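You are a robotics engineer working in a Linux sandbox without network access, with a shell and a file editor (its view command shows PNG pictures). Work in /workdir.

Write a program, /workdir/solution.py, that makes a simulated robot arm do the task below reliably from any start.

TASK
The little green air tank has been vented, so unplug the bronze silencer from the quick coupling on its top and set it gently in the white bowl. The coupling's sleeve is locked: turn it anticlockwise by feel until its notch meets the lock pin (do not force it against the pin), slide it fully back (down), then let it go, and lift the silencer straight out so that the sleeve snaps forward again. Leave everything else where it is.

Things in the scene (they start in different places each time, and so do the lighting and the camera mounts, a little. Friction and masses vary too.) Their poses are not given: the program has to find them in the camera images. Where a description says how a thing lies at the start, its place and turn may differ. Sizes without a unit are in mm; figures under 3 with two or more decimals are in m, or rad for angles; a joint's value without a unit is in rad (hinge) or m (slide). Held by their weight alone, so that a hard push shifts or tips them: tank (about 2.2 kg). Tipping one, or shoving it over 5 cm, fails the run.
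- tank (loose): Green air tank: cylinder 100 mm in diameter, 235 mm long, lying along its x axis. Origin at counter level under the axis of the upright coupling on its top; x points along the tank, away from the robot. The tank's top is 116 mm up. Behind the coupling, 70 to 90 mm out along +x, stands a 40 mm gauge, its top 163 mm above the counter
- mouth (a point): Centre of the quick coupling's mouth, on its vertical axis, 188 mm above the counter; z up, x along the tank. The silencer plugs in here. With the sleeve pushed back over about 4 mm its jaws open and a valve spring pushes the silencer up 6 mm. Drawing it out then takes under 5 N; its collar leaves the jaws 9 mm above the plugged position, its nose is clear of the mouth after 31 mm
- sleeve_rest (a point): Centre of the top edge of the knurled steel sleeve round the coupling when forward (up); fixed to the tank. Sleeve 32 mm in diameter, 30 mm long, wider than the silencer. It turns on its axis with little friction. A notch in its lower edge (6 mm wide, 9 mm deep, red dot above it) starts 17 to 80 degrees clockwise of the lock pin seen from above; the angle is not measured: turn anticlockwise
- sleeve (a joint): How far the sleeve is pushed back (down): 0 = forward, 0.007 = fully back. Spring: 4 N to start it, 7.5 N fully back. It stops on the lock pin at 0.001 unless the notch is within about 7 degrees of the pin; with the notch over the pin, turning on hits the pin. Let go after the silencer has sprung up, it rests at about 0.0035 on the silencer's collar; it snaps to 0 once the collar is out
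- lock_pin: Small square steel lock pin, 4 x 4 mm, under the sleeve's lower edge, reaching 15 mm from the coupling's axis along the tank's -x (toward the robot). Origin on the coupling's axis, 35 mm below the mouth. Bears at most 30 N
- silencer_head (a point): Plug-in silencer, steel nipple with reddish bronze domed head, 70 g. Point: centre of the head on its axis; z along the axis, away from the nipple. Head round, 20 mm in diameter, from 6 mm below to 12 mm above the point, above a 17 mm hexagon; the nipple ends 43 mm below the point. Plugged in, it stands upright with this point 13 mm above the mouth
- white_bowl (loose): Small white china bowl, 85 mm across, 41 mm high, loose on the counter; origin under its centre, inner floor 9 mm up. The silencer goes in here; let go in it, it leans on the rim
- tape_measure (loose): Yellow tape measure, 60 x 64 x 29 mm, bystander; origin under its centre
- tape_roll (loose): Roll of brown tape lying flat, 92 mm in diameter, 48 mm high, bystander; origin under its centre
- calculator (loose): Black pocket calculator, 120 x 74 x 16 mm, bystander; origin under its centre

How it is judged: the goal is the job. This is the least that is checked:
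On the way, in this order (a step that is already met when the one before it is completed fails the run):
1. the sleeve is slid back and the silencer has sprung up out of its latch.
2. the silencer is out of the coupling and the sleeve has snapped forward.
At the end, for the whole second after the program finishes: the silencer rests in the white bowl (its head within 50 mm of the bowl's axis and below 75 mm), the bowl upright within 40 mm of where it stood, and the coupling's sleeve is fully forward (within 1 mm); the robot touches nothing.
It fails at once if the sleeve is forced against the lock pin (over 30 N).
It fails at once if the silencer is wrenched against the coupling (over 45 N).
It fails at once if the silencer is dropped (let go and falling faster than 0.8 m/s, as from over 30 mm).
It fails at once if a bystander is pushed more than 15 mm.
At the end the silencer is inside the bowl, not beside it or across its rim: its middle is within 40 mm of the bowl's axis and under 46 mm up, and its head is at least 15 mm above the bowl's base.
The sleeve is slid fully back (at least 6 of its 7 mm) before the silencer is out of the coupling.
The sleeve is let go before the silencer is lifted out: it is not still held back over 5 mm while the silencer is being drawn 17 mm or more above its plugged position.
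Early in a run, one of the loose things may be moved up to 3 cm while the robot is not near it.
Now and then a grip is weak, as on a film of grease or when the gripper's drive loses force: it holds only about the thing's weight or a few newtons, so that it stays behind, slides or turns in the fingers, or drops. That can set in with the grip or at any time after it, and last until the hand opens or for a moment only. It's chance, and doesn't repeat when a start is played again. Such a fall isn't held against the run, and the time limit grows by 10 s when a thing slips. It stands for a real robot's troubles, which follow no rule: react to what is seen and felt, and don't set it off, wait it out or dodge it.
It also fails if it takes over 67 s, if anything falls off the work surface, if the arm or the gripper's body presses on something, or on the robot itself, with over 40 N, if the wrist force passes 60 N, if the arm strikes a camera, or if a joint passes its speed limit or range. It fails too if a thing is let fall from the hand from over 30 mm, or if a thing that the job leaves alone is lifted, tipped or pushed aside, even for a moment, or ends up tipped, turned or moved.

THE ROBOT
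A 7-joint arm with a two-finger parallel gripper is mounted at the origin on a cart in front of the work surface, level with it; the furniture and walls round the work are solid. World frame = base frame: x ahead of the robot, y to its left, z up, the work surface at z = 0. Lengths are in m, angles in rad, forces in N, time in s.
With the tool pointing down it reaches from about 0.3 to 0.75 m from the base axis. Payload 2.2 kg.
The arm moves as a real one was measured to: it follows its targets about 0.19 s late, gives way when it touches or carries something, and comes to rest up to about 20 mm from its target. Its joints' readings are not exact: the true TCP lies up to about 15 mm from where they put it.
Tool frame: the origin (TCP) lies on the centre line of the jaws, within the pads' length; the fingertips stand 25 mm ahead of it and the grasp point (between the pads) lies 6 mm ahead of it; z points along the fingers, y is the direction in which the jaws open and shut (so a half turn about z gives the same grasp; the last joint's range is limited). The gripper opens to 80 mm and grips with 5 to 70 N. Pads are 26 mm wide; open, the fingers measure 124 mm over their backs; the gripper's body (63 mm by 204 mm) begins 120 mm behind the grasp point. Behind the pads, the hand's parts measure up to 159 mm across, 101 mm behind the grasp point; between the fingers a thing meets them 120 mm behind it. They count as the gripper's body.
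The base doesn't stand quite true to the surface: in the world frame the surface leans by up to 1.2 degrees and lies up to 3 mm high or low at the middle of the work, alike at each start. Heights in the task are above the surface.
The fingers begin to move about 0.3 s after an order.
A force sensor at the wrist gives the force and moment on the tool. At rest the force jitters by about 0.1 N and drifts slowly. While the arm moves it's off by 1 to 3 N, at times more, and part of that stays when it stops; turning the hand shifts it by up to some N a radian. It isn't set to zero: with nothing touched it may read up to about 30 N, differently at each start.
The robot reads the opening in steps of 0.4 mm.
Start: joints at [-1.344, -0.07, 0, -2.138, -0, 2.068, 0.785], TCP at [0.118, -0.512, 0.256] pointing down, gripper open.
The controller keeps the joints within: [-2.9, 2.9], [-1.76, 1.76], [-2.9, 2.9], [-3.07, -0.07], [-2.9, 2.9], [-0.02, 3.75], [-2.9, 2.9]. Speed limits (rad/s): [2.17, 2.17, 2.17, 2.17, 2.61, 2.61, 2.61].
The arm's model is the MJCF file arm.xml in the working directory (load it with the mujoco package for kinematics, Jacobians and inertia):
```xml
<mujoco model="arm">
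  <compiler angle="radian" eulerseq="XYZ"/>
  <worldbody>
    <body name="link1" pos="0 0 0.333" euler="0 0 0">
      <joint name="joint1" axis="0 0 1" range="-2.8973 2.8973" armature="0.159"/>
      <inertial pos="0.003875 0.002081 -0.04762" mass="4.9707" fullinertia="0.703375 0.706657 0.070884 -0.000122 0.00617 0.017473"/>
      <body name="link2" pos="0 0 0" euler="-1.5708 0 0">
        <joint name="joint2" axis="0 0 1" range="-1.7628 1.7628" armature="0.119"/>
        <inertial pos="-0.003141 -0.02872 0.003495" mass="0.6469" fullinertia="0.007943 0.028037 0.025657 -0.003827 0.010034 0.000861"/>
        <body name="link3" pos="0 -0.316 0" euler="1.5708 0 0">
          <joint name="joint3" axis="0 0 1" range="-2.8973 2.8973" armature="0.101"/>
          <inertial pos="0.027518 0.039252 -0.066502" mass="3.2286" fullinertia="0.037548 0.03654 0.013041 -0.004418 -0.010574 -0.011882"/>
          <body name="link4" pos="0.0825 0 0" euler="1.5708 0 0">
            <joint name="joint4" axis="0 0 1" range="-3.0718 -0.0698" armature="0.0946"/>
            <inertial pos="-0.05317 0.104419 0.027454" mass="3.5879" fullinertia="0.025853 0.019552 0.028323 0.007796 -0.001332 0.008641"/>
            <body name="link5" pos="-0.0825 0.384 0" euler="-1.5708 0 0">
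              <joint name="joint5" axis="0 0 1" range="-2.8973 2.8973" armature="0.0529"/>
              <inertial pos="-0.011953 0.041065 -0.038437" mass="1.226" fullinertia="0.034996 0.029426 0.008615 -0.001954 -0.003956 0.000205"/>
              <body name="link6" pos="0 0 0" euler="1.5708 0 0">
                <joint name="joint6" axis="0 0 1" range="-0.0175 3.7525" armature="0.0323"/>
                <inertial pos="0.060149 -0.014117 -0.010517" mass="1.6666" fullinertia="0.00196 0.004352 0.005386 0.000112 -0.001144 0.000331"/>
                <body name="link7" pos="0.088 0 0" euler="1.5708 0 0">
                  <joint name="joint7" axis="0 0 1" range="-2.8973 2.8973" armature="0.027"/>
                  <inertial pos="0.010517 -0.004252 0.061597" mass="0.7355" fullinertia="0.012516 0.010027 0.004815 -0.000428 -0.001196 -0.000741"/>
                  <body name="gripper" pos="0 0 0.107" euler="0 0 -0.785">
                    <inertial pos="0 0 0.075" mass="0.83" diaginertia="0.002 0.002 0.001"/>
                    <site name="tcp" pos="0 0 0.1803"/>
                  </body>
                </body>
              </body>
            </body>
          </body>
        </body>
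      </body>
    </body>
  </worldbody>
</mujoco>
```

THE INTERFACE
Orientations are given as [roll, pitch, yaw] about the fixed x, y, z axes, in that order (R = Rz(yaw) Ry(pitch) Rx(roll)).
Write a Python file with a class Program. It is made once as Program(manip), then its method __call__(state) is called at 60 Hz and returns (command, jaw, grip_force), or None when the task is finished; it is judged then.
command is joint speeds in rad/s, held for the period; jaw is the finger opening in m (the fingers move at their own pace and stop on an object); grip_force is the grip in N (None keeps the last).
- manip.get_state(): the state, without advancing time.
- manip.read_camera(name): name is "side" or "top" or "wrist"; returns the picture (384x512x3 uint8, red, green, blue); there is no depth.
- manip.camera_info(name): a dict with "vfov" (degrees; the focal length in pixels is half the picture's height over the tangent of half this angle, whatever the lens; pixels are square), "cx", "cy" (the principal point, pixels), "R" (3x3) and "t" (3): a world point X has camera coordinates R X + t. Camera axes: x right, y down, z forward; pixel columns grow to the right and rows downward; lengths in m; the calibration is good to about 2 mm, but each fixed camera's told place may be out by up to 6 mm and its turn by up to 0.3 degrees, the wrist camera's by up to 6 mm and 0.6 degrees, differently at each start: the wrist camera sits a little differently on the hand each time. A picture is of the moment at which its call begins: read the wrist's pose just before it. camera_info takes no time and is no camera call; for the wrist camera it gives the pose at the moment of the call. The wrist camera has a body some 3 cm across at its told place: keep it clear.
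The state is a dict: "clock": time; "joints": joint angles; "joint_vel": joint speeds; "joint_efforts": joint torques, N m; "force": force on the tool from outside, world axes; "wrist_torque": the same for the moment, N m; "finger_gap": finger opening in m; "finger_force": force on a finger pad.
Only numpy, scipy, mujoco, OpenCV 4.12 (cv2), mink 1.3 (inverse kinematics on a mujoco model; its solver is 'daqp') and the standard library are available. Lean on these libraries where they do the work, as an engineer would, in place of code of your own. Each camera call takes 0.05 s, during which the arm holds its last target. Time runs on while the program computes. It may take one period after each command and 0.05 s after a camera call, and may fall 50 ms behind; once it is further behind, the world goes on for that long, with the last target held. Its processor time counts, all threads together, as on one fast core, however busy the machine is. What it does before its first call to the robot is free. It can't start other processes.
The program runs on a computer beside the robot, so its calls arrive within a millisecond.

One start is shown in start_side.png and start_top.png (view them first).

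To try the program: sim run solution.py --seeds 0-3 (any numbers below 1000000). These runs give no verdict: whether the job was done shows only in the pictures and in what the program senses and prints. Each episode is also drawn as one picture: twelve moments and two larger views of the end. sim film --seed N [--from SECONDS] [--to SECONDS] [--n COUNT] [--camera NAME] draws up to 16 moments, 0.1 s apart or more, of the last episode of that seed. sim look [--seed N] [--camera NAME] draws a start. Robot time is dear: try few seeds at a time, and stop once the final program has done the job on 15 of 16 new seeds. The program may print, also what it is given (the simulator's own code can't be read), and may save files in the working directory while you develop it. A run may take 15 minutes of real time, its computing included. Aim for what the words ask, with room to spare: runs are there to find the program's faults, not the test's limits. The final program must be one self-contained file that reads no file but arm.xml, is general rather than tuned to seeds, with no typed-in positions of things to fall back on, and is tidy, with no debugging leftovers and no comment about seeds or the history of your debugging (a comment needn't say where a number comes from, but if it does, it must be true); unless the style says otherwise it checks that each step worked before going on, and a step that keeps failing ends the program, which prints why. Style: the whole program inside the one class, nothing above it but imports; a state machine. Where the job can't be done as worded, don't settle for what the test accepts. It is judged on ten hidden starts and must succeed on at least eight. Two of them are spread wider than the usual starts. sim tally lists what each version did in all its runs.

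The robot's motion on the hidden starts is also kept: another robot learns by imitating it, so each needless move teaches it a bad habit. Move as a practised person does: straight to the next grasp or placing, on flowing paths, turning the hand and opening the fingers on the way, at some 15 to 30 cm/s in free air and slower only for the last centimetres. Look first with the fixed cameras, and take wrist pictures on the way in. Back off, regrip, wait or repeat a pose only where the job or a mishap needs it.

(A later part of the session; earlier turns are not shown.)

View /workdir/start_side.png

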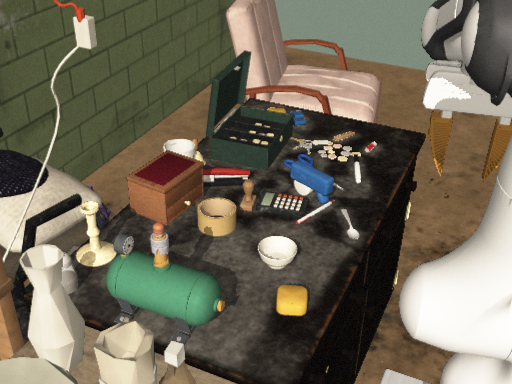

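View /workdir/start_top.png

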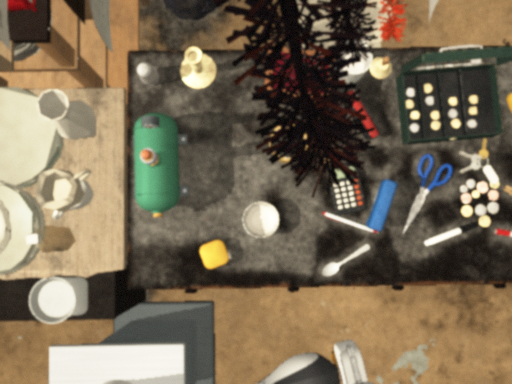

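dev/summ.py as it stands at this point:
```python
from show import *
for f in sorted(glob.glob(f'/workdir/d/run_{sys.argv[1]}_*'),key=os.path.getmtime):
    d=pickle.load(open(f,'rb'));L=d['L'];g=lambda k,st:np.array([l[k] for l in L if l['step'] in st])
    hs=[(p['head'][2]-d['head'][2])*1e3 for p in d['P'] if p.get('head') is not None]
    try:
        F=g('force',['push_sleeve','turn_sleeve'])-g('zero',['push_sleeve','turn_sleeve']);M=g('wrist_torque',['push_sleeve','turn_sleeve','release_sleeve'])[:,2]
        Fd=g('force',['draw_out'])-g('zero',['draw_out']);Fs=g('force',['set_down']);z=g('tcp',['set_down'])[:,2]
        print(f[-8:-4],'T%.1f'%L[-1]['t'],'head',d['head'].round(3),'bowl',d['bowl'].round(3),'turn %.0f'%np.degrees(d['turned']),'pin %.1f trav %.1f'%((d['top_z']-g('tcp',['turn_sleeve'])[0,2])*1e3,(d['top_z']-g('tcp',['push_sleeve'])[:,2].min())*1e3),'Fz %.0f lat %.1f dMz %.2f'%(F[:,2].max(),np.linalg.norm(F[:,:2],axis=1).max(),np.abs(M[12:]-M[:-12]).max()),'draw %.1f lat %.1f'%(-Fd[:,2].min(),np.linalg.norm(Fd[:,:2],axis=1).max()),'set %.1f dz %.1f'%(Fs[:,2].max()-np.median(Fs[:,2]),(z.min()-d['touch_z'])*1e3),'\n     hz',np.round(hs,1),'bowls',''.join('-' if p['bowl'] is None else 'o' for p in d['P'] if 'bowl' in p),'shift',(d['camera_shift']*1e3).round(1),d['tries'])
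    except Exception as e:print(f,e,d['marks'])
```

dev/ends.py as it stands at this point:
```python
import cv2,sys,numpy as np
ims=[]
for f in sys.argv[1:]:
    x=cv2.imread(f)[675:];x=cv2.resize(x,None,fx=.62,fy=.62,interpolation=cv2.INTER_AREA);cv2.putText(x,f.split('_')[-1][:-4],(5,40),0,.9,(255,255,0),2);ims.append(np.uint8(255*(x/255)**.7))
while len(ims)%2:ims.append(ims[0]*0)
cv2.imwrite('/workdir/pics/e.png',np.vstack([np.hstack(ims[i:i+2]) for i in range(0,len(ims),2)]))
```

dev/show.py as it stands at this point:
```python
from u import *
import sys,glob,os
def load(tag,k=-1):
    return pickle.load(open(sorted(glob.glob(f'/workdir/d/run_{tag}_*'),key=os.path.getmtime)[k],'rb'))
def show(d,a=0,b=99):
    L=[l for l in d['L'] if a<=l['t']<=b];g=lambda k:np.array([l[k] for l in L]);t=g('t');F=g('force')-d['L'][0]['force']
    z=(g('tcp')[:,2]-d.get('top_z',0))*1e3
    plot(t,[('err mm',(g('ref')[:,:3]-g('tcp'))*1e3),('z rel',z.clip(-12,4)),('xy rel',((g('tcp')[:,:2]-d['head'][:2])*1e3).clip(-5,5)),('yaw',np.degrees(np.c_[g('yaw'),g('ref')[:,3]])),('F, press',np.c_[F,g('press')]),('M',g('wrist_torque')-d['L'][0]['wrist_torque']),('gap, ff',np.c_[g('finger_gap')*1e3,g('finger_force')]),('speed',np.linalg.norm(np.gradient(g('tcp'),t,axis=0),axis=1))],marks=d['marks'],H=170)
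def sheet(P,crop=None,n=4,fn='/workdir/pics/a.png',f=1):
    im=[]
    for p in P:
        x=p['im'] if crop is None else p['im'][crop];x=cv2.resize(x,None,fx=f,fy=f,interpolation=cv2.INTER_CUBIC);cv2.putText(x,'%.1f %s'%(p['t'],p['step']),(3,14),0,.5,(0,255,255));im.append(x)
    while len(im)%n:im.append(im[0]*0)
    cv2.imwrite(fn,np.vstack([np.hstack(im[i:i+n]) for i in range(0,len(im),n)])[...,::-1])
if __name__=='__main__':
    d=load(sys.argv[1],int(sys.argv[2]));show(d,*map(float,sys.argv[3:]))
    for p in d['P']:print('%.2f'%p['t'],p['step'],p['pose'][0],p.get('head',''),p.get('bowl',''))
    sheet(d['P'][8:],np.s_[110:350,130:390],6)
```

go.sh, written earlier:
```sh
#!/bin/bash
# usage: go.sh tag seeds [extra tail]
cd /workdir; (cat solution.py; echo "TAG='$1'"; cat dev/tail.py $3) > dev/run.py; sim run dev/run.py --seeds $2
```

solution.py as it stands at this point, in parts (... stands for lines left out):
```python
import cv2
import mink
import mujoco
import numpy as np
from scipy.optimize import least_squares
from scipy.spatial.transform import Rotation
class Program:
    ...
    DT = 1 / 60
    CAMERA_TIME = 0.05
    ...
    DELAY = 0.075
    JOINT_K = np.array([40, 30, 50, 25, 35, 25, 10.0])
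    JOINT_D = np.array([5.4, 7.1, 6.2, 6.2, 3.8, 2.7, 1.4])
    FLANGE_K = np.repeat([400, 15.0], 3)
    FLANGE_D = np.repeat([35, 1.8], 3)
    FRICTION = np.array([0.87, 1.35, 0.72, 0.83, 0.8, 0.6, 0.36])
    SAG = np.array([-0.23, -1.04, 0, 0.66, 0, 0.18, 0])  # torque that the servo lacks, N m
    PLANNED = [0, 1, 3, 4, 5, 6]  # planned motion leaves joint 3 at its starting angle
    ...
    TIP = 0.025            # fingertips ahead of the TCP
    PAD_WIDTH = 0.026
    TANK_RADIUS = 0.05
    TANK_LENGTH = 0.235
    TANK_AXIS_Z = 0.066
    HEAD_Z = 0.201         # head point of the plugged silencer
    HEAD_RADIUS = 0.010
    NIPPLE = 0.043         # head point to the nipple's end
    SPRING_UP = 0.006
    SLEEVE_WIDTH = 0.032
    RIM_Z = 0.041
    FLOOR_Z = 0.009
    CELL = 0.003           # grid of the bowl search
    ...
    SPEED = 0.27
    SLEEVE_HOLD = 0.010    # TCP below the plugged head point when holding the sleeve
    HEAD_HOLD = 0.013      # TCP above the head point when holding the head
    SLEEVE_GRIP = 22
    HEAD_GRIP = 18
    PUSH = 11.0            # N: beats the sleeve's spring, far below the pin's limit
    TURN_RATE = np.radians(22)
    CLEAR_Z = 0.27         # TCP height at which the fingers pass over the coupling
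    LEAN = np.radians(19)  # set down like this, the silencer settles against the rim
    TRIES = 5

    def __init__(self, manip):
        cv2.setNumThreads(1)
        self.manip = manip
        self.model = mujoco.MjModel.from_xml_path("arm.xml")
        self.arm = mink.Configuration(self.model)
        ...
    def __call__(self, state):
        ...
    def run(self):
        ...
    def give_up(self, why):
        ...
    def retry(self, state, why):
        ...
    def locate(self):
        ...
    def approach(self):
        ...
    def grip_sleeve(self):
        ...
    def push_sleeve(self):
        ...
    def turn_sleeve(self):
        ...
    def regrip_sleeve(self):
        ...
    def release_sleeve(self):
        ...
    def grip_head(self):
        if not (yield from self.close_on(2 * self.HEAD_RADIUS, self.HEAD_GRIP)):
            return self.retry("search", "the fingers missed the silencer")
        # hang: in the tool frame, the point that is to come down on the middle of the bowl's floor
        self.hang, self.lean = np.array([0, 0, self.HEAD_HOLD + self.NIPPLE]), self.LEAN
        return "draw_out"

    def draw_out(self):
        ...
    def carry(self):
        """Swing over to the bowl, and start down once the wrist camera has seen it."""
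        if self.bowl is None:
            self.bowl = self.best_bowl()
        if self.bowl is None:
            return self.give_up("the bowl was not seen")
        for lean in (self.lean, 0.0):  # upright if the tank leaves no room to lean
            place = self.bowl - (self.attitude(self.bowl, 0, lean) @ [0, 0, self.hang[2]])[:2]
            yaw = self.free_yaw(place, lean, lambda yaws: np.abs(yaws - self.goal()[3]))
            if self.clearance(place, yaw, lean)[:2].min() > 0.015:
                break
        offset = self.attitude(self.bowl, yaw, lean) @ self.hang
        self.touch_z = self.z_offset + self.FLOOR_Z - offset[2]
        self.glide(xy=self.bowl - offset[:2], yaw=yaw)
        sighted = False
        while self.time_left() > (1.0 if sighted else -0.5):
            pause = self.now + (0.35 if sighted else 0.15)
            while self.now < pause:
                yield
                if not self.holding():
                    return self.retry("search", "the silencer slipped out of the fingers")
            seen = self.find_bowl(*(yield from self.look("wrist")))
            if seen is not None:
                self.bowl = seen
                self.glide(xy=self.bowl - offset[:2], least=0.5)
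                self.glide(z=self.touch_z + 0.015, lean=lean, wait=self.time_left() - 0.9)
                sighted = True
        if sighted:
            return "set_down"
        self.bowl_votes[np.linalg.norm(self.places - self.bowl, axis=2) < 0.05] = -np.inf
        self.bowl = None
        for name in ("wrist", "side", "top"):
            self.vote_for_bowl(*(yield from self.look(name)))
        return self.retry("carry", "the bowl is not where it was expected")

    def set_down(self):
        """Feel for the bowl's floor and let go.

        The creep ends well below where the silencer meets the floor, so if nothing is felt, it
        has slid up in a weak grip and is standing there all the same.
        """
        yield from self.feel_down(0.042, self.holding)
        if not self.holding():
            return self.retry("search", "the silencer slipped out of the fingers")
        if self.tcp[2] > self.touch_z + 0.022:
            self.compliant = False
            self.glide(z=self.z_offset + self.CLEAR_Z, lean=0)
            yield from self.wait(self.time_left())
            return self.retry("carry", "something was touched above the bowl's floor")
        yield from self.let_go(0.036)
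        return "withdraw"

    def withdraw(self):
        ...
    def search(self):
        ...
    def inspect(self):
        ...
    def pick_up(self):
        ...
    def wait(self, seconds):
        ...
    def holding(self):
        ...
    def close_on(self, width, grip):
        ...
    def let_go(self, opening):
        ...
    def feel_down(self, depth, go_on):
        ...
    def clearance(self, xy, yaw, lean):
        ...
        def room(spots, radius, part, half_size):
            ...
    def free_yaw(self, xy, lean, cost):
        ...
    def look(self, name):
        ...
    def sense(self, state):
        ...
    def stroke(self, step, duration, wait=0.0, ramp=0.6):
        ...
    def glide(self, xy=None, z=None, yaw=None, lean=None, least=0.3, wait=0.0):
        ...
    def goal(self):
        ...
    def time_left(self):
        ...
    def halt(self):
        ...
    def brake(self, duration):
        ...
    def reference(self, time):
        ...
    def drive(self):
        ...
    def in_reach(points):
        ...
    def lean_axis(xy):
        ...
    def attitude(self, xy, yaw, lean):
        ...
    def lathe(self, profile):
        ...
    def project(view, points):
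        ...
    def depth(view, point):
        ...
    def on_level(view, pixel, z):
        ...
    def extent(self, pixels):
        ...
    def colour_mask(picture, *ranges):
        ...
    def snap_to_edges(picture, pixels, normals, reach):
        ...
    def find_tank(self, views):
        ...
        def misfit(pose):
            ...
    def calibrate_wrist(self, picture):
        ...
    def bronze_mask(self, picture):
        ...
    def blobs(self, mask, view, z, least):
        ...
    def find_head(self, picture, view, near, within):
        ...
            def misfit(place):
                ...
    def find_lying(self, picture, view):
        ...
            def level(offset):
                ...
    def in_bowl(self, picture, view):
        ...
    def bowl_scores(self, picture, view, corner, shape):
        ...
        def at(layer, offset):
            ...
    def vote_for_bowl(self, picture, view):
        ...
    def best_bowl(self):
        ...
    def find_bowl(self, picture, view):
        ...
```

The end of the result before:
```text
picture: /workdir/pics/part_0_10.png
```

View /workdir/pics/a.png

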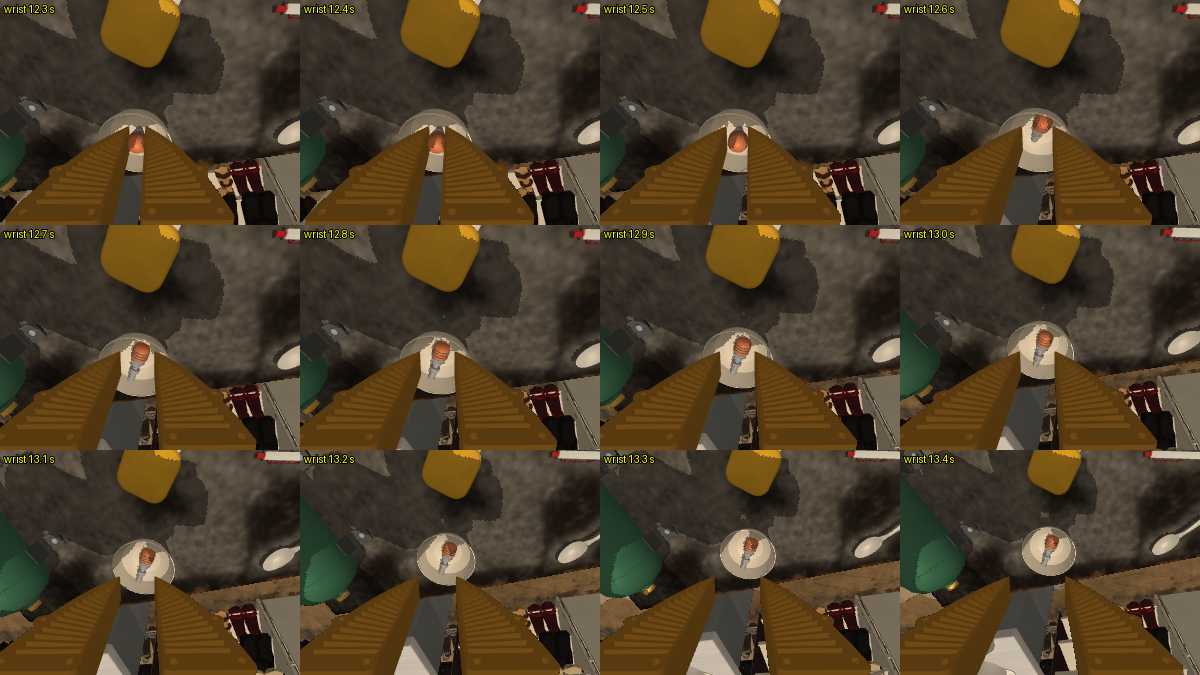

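```bash
cd /workdir; cat > dev/ed7.py <<'E'
s=open('solution.py').read()
def rep(a,b,n=1):
    global s
    assert s.count(a)==n,(a,s.count(a))
    s=s.replace(a,b)
rep("    LEAN = np.radians(19)  # set down like this, the silencer settles against the rim\n","""    LEAN = np.radians(15)  # set down at this lean and this far off the bowl's centre,
    OFF_CENTRE = 0.012     # the silencer has only a little way to tip to rest on the rim
""")
rep('''            place = self.bowl - (self.attitude(self.bowl, 0, lean) @ [0, 0, self.hang[2]])[:2]
''','''            aside = self.OFF_CENTRE * self.bowl / np.linalg.norm(self.bowl) * (lean > 0)
            place = self.bowl + aside - (self.attitude(self.bowl, 0, lean) @ [0, 0, self.hang[2]])[:2]
''')
rep('''        offset = self.attitude(self.bowl, yaw, lean) @ self.hang
''','''        offset = self.attitude(self.bowl, yaw, lean) @ self.hang - [*aside, 0]
''')
rep("is to come down on the middle of the bowl's floor","is to come down on the bowl's floor")
rep("self.let_go(0.036)","self.let_go(0.031)")
open('solution.py','w').write(s)
E
python dev/ed7.py; dev/go.sh g 12-14| grep -v -e 'printed'; python dev/summ.py g; python dev/ends.py $(ls -t pics/film_* | head -3); cd dev; python -c "
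from show import *
sheet([p for k in range(3) for p in load('g',k)['P'][-1:]],np.s_[90:250,170:330],3,f=3)"
```

View /workdir/pics/e.png

View /workdir/pics/a.png

```text
seed 12: ran (72.65 s, 0.43 s of it while the program computed)
  peaks (forces smoothed over 0.04 s; joint_speed as a share of its limit): {'wrist_N': 12.47, 'joint_speed': 0.57}
    15.4 s: the silencer is not seen in the bowl; going to 'search'
    29.6 s: the silencer is not seen in the bowl; going to 'search'
    43.0 s: the silencer is not seen in the bowl; going to 'search'
    56.5 s: the silencer is not seen in the bowl; going to 'search'
    locate@0.0 approach@0.3 grip_sleeve@3.4 push_sleeve@4.3 turn_sleeve@4.7 push_sleeve@8.1 release_sleeve@8.3 grip_head@8.8 draw_out@9.9 carry@10.7 set_down@11.8 withdraw@14.2 search@15.4 inspect@17.7 pick_up@19.3 carry@24.2 set_down@24.9 withdraw@28.3 search@29.6 inspect@31.5 pick_up@32.7 carry@37.6 set_down@38.4 withdraw@41.8 search@43.0 inspect@45.0 pick_up@46.1 carry@51.1 set_down@51.8 withdraw@55.2 search@56.5 inspect@58.4 pick_up@59.5 carry@64.5 head [ 0.566 -0.213  0.216] turned 71
    66.2 s: the bowl is not where it was expected; going to 'carry'
    locate@0.0 approach@0.3 grip_sleeve@3.4 push_sleeve@4.3 turn_sleeve@4.7 push_sleeve@8.1 release_sleeve@8.3 grip_head@8.8 draw_out@9.9 carry@10.7 set_down@11.8 withdraw@14.2 search@15.4 inspect@17.7 pick_up@19.3 carry@24.2 set_down@24.9 withdraw@28.3 search@29.6 inspect@31.5 pick_up@32.7 carry@37.6 set_down@38.4 withdraw@41.8 search@43.0 inspect@45.0 pick_up@46.1 carry@51.1 set_down@51.8 withdraw@55.2 search@56.5 inspect@58.4 pick_up@59.5 carry@64.5 set_down@66.9 withdraw@69.8 None@71.1 head [ 0.566 -0.213  0.216] turned 71
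seed 13: ran (14.55 s)
  peaks (forces smoothed over 0.04 s; joint_speed as a share of its limit): {'wrist_N': 12.24, 'joint_speed': 0.29}
    locate@0.0 approach@0.3 grip_sleeve@3.5 push_sleeve@4.4 turn_sleeve@4.8 push_sleeve@5.9 release_sleeve@6.2 grip_head@6.6 draw_out@7.7 carry@8.5 set_down@10.1 withdraw@12.1 None@13.2 head [ 0.556 -0.155  0.216] turned 21
seed 14: ran (15.42 s)
  peaks (forces smoothed over 0.04 s; joint_speed as a share of its limit): {'wrist_N': 12.71, 'joint_speed': 0.35}
    locate@0.0 approach@0.3 grip_sleeve@3.5 push_sleeve@4.4 turn_sleeve@4.9 push_sleeve@7.2 release_sleeve@7.5 grip_head@7.9 draw_out@9.0 carry@9.8 set_down@11.0 withdraw@12.9 None@14.1 head [ 0.643 -0.266  0.214] turned 49
seed 12 drawn, picture: /workdir/pics/film_24_12.png
seed 13 drawn, picture: /workdir/pics/film_24_13.png
seed 14 drawn, picture: /workdir/pics/film_24_14.png
3 run
0502 T14.1 head [ 0.643 -0.266  0.214] bowl [ 0.453 -0.41 ] turn 49 pin 2.0 trav 8.2 Fz 17 lat 3.7 dMz 0.07 draw 1.7 lat 1.1 set 2.6 dz -3.0 
     hz [ 1.1  1.   0.3 -0.4] bowls oooo shift [ 1.2  2.7 -0.7] {}
3335 T13.2 head [ 0.556 -0.155  0.216] bowl [ 0.453 -0.431] turn 21 pin 1.9 trav 8.0 Fz 17 lat 3.4 dMz 0.08 draw 1.7 lat 0.9 set 4.1 dz -5.0 
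     hz [ 1.1  1.2  1.   0.3 -0.4] bowls ooooo shift [ 3.4  0.6 -2.8] {}
/workdir/d/run_g_216679179.pkl 'bowl' [(0.0, 'locate'), (0.3, 'approach'), (3.3667, 'grip_sleeve'), (4.2833, 'push_sleeve'), (4.7333, 'turn_sleeve'), (8.0833, 'push_sleeve'), (8.3333, 'release_sleeve'), (8.75, 'grip_head'), (9.9167, 'draw_out'), (10.6833, 'carry'), (11.8333, 'set_down'), (14.25, 'withdraw'), (15.4333, 'search'), (17.7333, 'inspect'), (19.3, 'pick_up'), (24.2, 'carry'), (24.9, 'set_down'), (28.3, 'withdraw'), (29.6, 'search'), (31.5167, 'inspect'), (32.6833, 'pick_up'), (37.65, 'carry'), (38.35, 'set_down'), (41.75, 'withdraw'), (43.05, 'search'), (44.9667, 'inspect'), (46.1333, 'pick_up'), (51.0833, 'carry'), (51.7833, 'set_down'), (55.1833, 'withdraw'), (56.4833, 'search'), (58.3833, 'inspect'), (59.55, 'pick_up'), (64.5333, 'carry')]
1310 T71.0 head [ 0.566 -0.213  0.216] bowl [ 0.454 -0.371] turn 71 pin 1.9 trav 8.0 Fz 17 lat 3.3 dMz 0.07 draw 2.2 lat 1.0 set 7.0 dz -27.0 
     hz [ 1.3  0.5  0.1 -0.3] bowls ooo--oo-oooo-oooo-ooo-----ooo shift [-0.8 -0.7 -3.7] {'search': 4, 'carry': 1}
```

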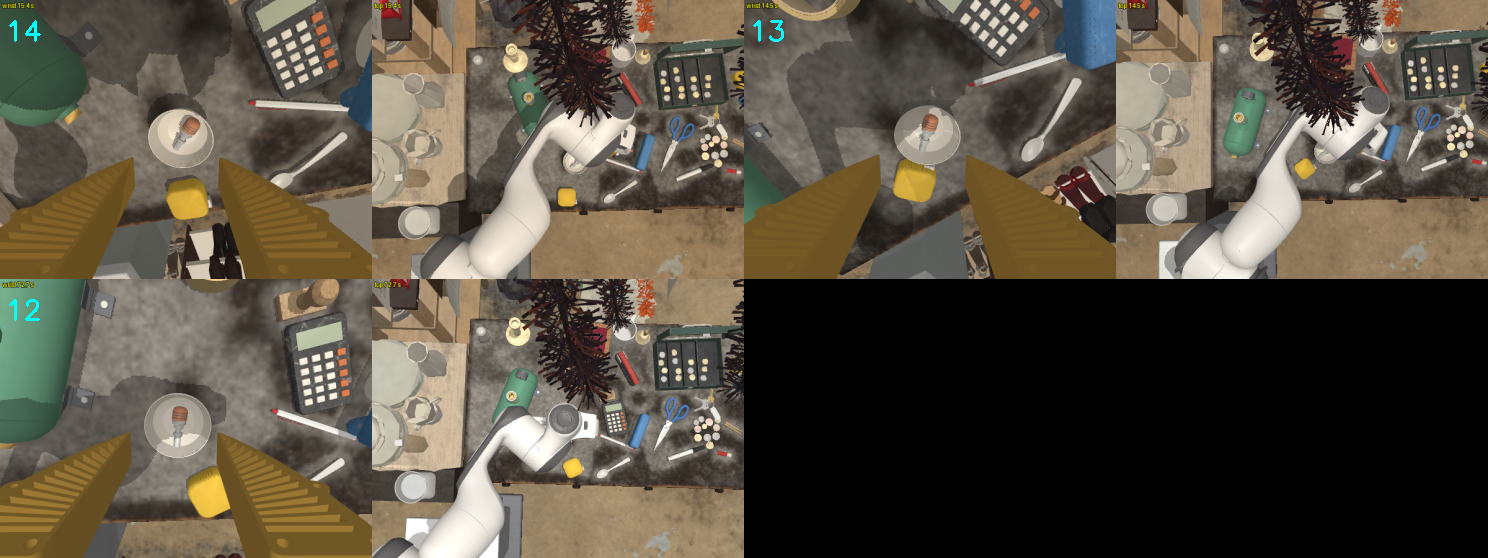

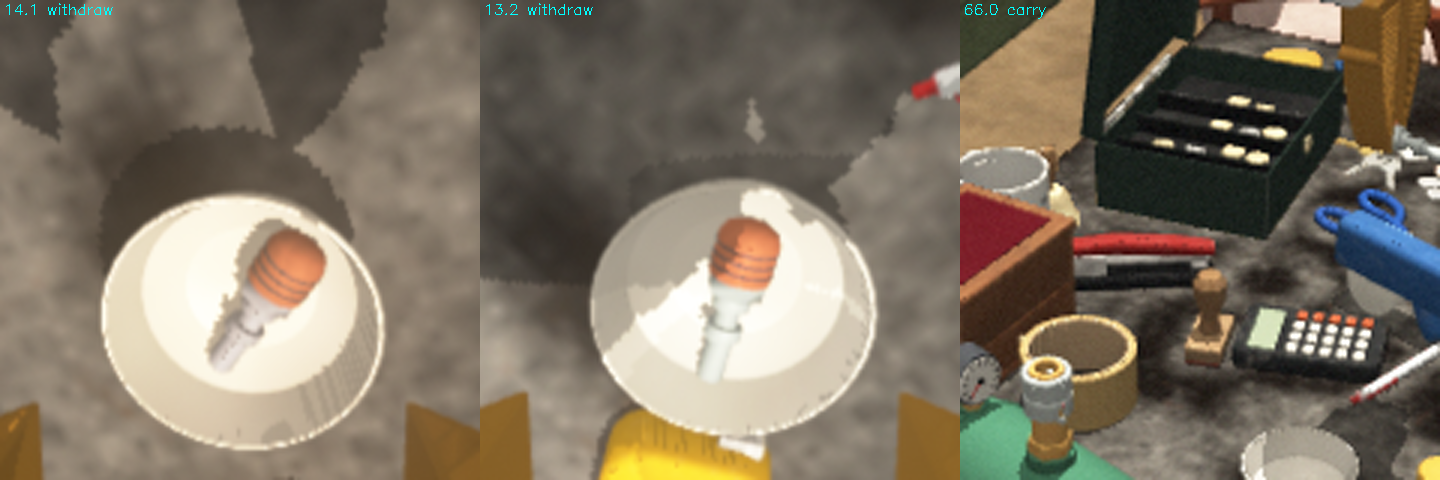

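```bash
cd /workdir/dev; python -c "
from show import *
d=load('g',-1);show(d,10,30);sheet([p for p in d['P'] if p['name']=='wrist' and 10<p['t']<30 and (p['step']!='pick_up')][:12]+[p for p in d['P'] if p['step']=='withdraw'][1:],None,4)
for p in d['P']:
  if 'bowl' in p and p['t']<45:print(round(p['t'],1),p['step'],p['bowl'],p['pose'][0])"; cd ..; sim film --seed 12 --from 13.2 --to 15.4 --n 12 --camera wrist; cp $(ls -t pics/part* | head -1) pics/e.png
```

View /workdir/pics/a.png

View /workdir/pics/p.png

```text
10.9 carry [ 0.4592 -0.3654] [ 0.5647 -0.2144  0.2925]
11.4 carry [ 0.5177 -0.4314] [ 0.5309 -0.289   0.295 ]
11.8 carry [ 0.4627 -0.4634] [ 0.5028 -0.3963  0.2204]
15.4 withdraw None [ 0.4838 -0.4818  0.1753]
17.5 search None [ 0.484  -0.4818  0.1749]
19.3 inspect [ 0.4774 -0.4634] [ 0.5254 -0.4412  0.2851]
24.4 carry [ 0.4974 -0.4564] [ 0.5247 -0.4407  0.2771]
24.9 carry None [ 0.507  -0.4565  0.2586]
29.6 withdraw [ 0.4654 -0.4674] [ 0.5104 -0.4553  0.1747]
31.3 search [ 0.4648 -0.4662] [ 0.5102 -0.4555  0.1747]
32.7 inspect [ 0.4608 -0.4687] [ 0.5087 -0.4576  0.286 ]
37.9 carry [ 0.4803 -0.4627] [ 0.5043 -0.459   0.2771]
38.4 carry None [ 0.4899 -0.4638  0.2593]
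43.0 withdraw [ 0.4346 -0.465 ] [ 0.4926 -0.463   0.1747]
44.8 search [ 0.4346 -0.4635] [ 0.4927 -0.463   0.1748]
picture: /workdir/pics/part_1_12.png
```

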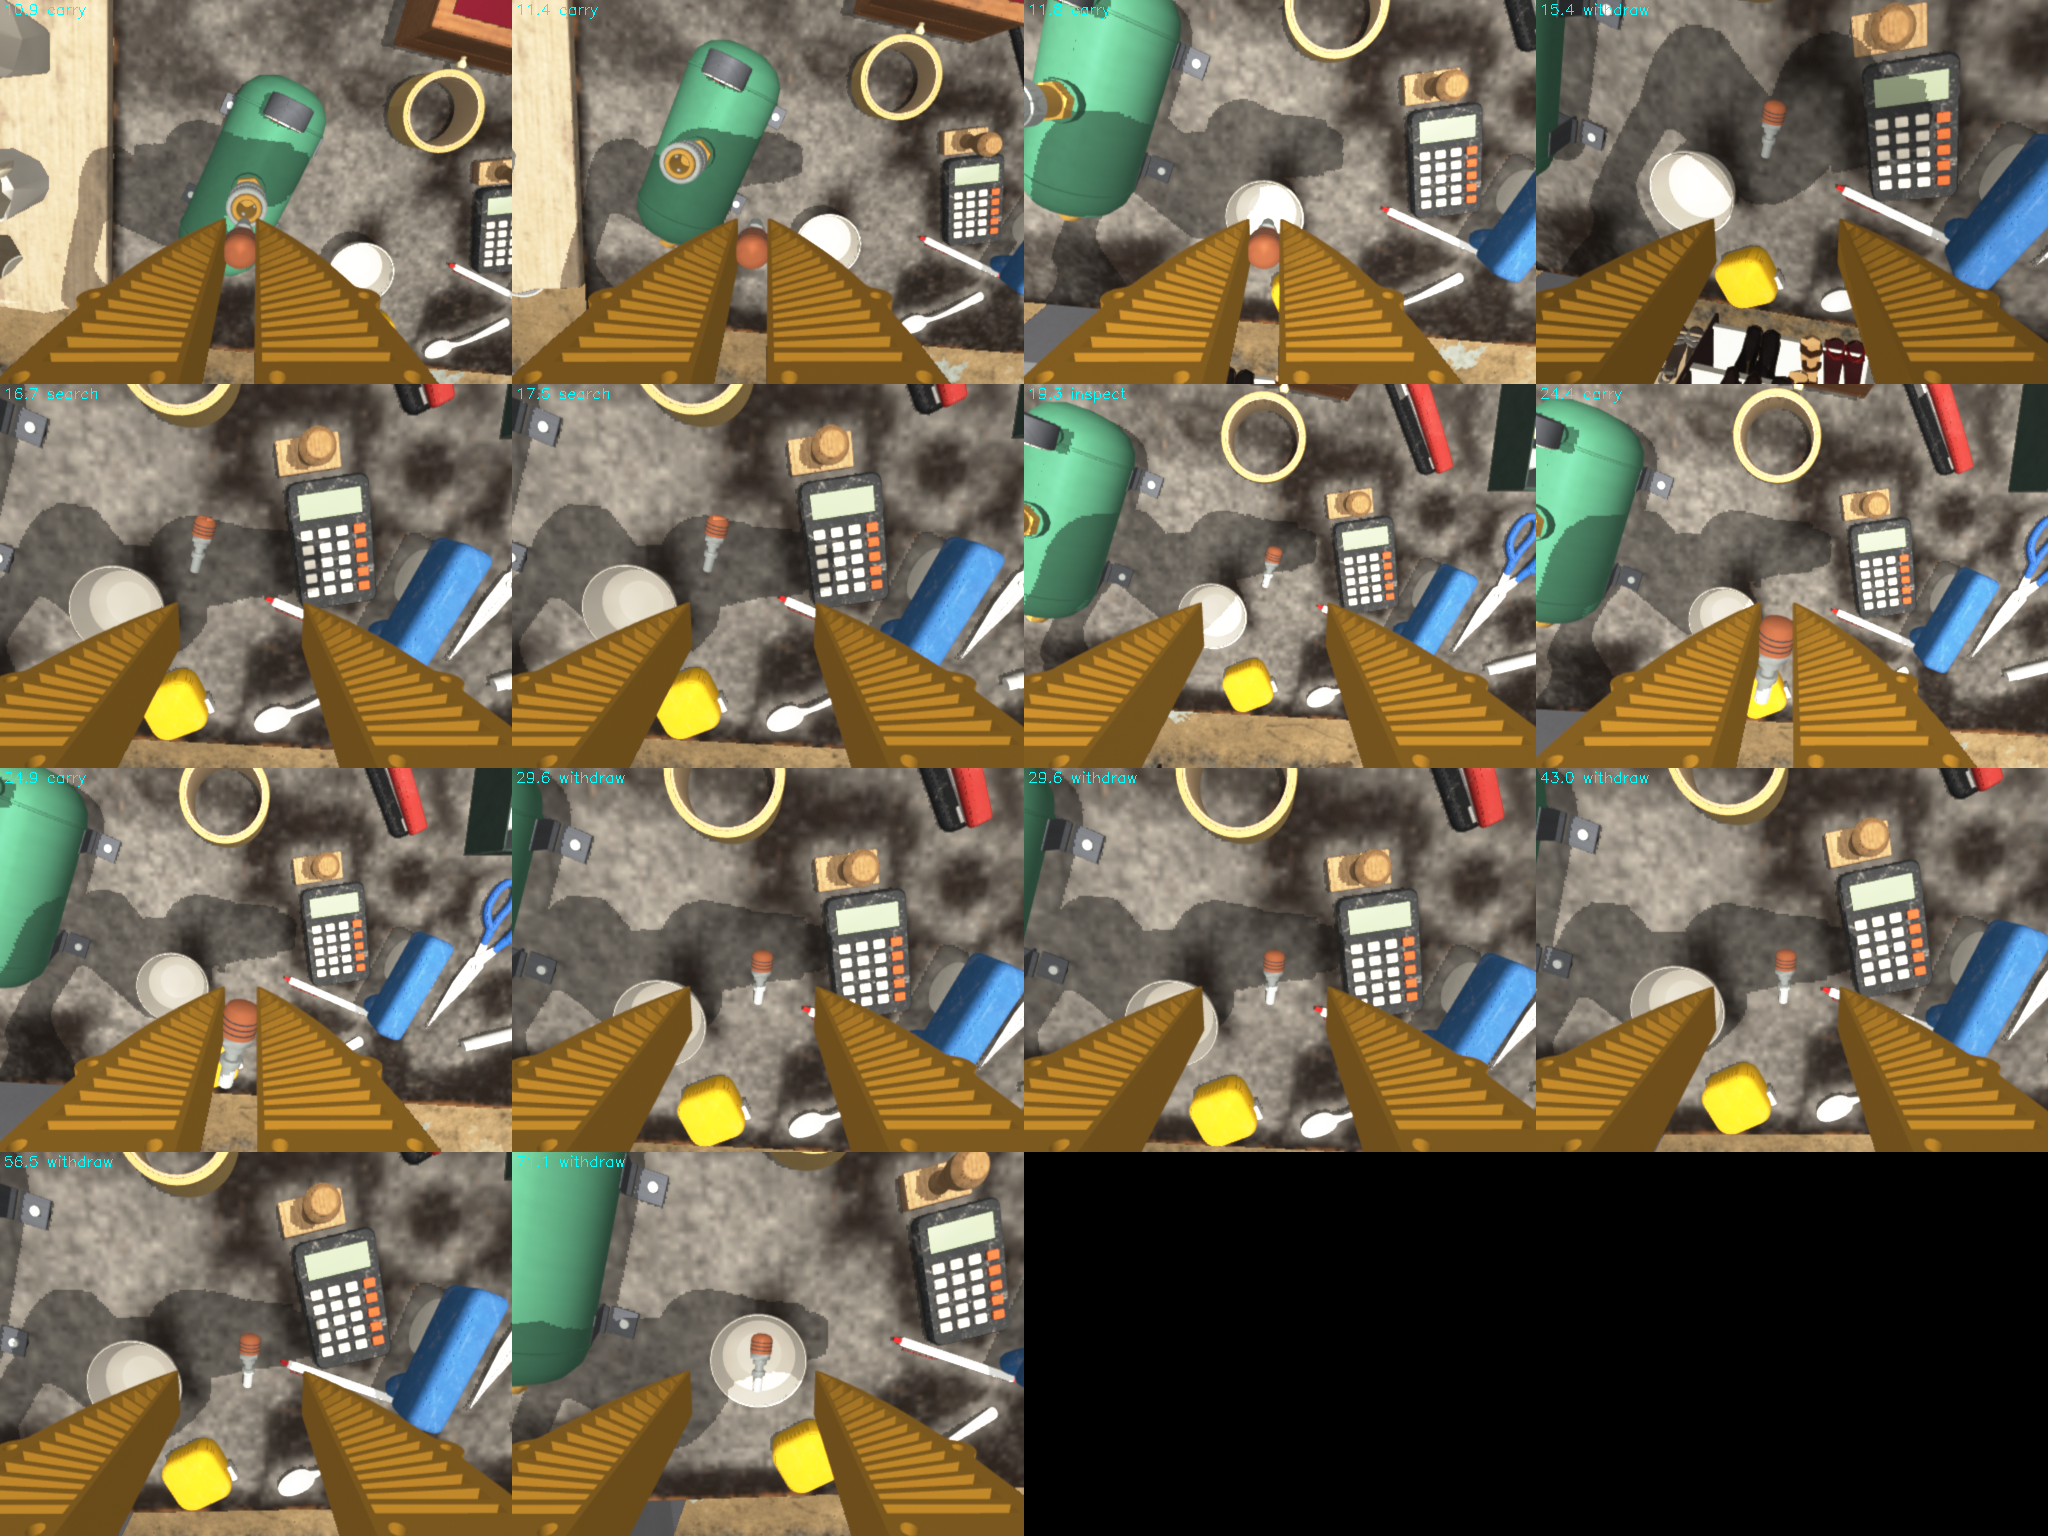

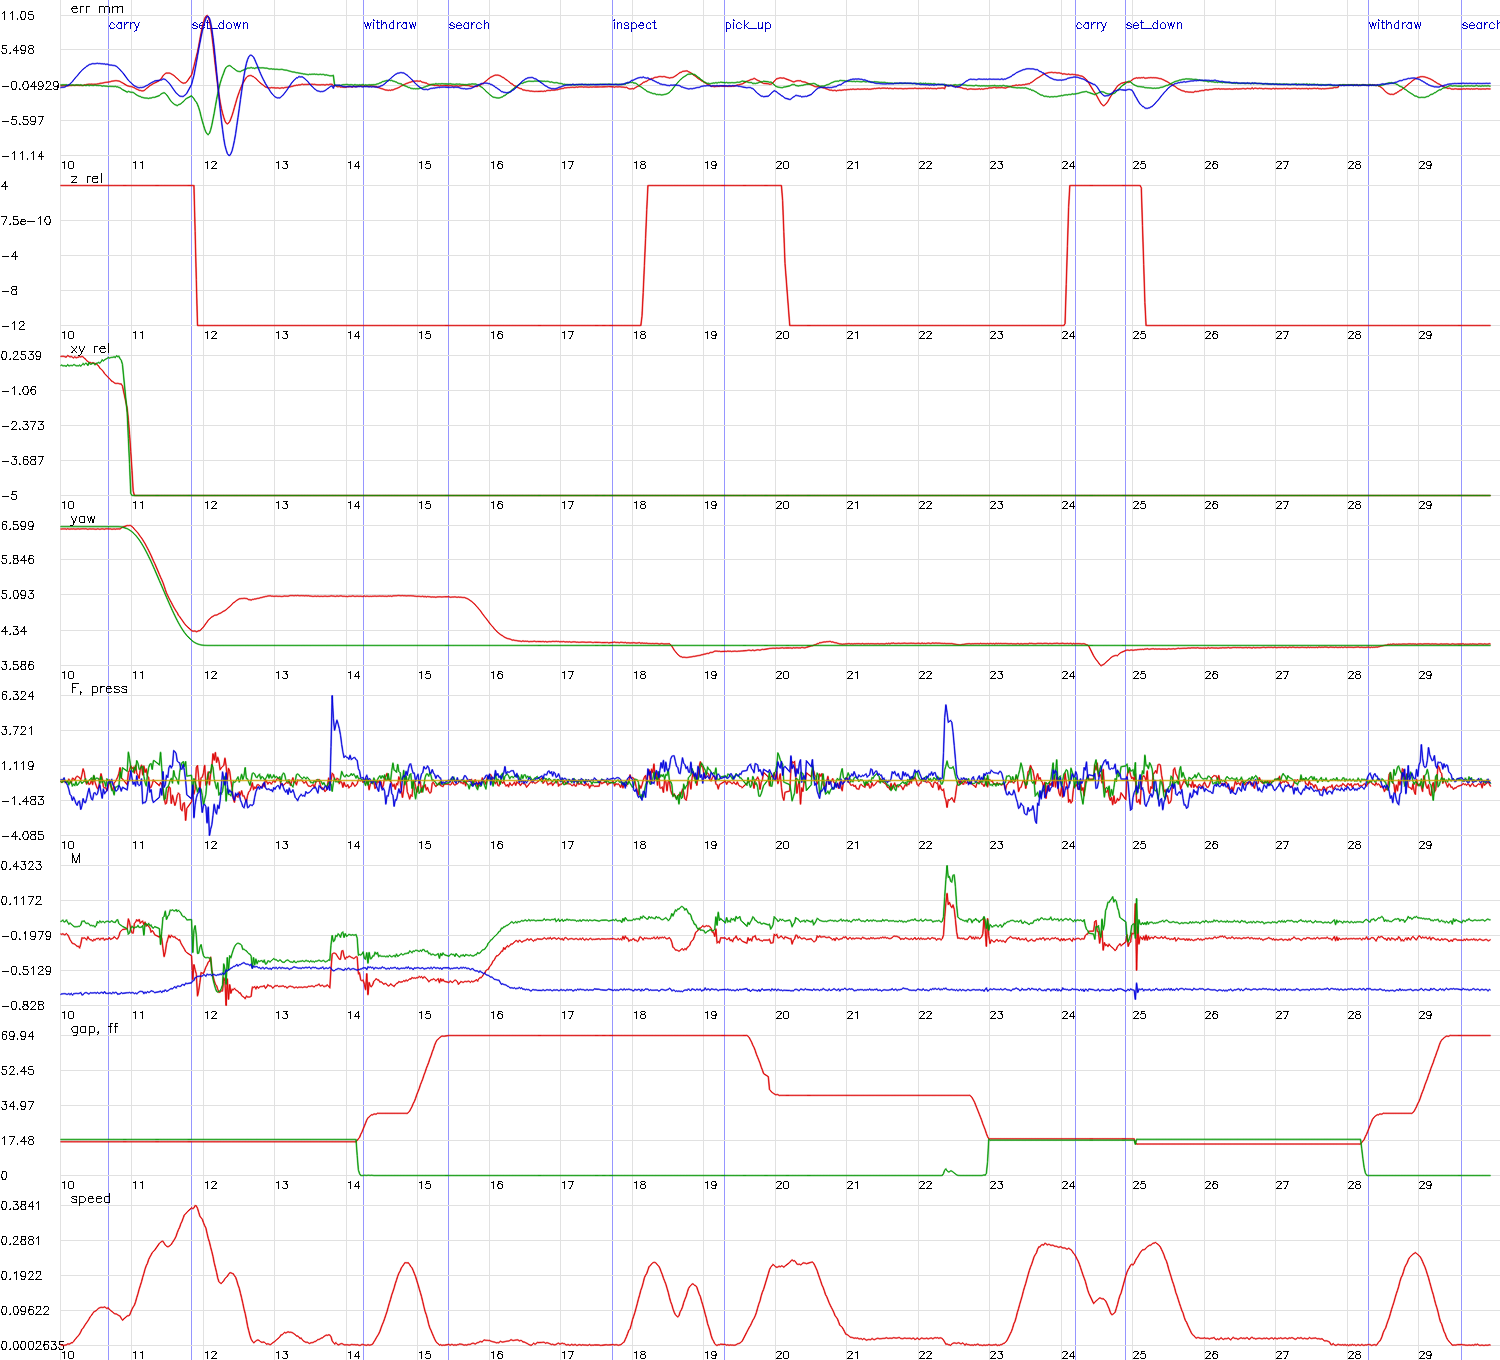

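```bash
cd /workdir; rm d/run_g_216679179.pkl; cat > dev/bowl.py <<'E'
from show import *
a=np.linspace(0,2*np.pi,24,endpoint=False);D=np.c_[np.cos(a),np.sin(a)]
def scores(picture,view,corner,shape,z,cell,ri,ro,dead,span,minvis,name,inner=True):
    pad=int(.05/cell)+1;x,y=corner-pad*cell
    grid=view@[[0,cell,x],[cell,0,y],[0,0,z],[0,0,1]]
    flat=cv2.warpPerspective(picture,grid,(shape[1]+2*pad,shape[0]+2*pad),flags=cv2.INTER_LINEAR|cv2.WARP_INVERSE_MAP)
    r,g,b=cv2.split(np.float32(flat));low,high=np.minimum(np.minimum(r,g),b),np.maximum(np.maximum(r,g),b)
    hsv=cv2.cvtColor(flat,cv2.COLOR_RGB2HSV)
    hidden=(high==0)|(cv2.inRange(hsv,(5,135,30),(26,255,255))>0)
    vis=1-np.float32(cv2.dilate(np.uint8(hidden),np.ones((3,3))))
    white=np.float32((low>85)&(low>.68*high));lv=np.log(low+30)
    def at(l,o):
        i,j=np.int32(np.round(o/cell))+pad;return l[i:i+shape[0],j:j+shape[1]]
    rim=0;seen=0
    for d in D:
        v=at(vis,ri*d)*at(vis,ro*d);seen=seen+v
        rim=rim+v*at(white,ri*d)*np.clip((at(lv,ri*d)-at(lv,ro*d)-dead)/span,0,1)
    k=int(.05/cell)|1;w=at(cv2.blur(white*vis,(k,k))/(cv2.blur(vis,(k,k))+1e-3),np.zeros(2))
    return rim/np.maximum(seen,minvis*24)*w,seen/24
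S=[]
for f in sorted(glob.glob('/workdir/d/run_*'),key=os.path.getmtime):
    d=pickle.load(open(f,'rb'))
    for p in d['P']:
        if p['step'] in('locate','approach','carry','withdraw','search','inspect'):S.append((f[-8:-4],p,d['bowl']))
print(len(S))
for par in [(.003,.038,.048,0,.3,1),(.003,.038,.048,.1,.2,.7),(.002,.0395,.0455,.1,.2,.7),(.002,.039,.046,.15,.15,.7),(.002,.040,.045,.1,.15,.7),(.002,.040,.045,.15,.15,.7)]:
    R={}
    for tag,p,b in S:
        cell=par[0];n=int(.12/cell);sc,vis=scores(p['im'],p['view'],b-n*cell,(2*n+1,2*n+1),.041+p['zo']*(p['name']=='wrist'),*par,p['name'])
        r=np.linalg.norm(np.indices(sc.shape)-n,axis=0)*cell;key=p['name'] if p['name']!='wrist' else('w0' if p['zo']==0 else 'w')
        R.setdefault(key,[]).append((sc[r<.022].max(),sc[r>.035].max(),vis[n,n]))
    print(par)
    for k,v in R.items():
        v=np.array(v);g=v[:,2]>.6;print('  ',k,len(v),g.sum(),'true pct',np.percentile(v[g,0],[0,3,10,50]).round(2),'false pct',np.percentile(v[:,1],[50,90,99,100]).round(2))
E
python dev/bowl.py
```

```text
387
(0.003, 0.038, 0.048, 0, 0.3, 1)
   side 25 24 true pct [0.35 0.55 0.71 0.96] false pct [0.48 0.65 0.92 1.  ]
   top 25 25 true pct [0.1  0.26 0.37 0.97] false pct [0.42 0.56 0.7  0.73]
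   w0 199 114 true pct [0.62 0.67 0.73 0.95] false pct [0.39 0.49 0.6  0.64]
   w 138 111 true pct [0.61 0.65 0.69 0.95] false pct [0.44 0.56 0.61 0.63]
(0.003, 0.038, 0.048, 0.1, 0.2, 0.7)
   side 25 24 true pct [0.33 0.52 0.74 0.96] false pct [0.44 0.6  0.91 1.  ]
   top 25 25 true pct [0.12 0.24 0.33 0.96] false pct [0.37 0.51 0.68 0.72]
   w0 199 114 true pct [0.76 0.8  0.83 0.96] false pct [0.34 0.45 0.59 0.68]
   w 138 111 true pct [0.84 0.87 0.9  0.97] false pct [0.43 0.51 0.61 0.63]
(0.002, 0.0395, 0.0455, 0.1, 0.2, 0.7)
   side 25 25 true pct [0.2  0.41 0.5  0.93] false pct [0.38 0.48 0.85 0.97]
   top 25 25 true pct [0.09 0.23 0.29 0.9 ] false pct [0.3  0.43 0.57 0.61]
   w0 199 116 true pct [0.82 0.88 0.9  0.97] false pct [0.26 0.36 0.46 0.55]
   w 138 114 true pct [0.71 0.89 0.92 0.99] false pct [0.33 0.42 0.49 0.5 ]
(0.002, 0.039, 0.046, 0.15, 0.15, 0.7)
   side 25 25 true pct [0.19 0.39 0.49 0.93] false pct [0.39 0.47 0.85 0.96]
   top 25 25 true pct [0.09 0.23 0.3  0.88] false pct [0.3  0.41 0.56 0.59]
   w0 199 116 true pct [0.81 0.86 0.89 0.96] false pct [0.25 0.35 0.46 0.54]
   w 138 114 true pct [0.7  0.87 0.91 0.99] false pct [0.31 0.39 0.49 0.5 ]
(0.002, 0.04, 0.045, 0.1, 0.15, 0.7)
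   side 25 25 true pct [0.18 0.39 0.47 0.9 ] false pct [0.38 0.44 0.84 0.95]
   top 25 25 true pct [0.09 0.21 0.27 0.88] false pct [0.29 0.43 0.55 0.58]
   w0 199 117 true pct [0.71 0.75 0.8  0.92] false pct [0.25 0.35 0.44 0.5 ]
   w 138 114 true pct [0.73 0.9  0.93 1.  ] false pct [0.32 0.39 0.51 0.51]
(0.002, 0.04, 0.045, 0.15, 0.15, 0.7)
   side 25 25 true pct [0.17 0.34 0.45 0.85] false pct [0.34 0.41 0.77 0.88]
   top 25 25 true pct [0.08 0.18 0.25 0.73] false pct [0.26 0.4  0.49 0.52]
   w0 199 117 true pct [0.66 0.68 0.72 0.88] false pct [0.22 0.29 0.35 0.37]
   w 138 114 true pct [0.69 0.87 0.91 0.98] false pct [0.27 0.35 0.46 0.48]
```

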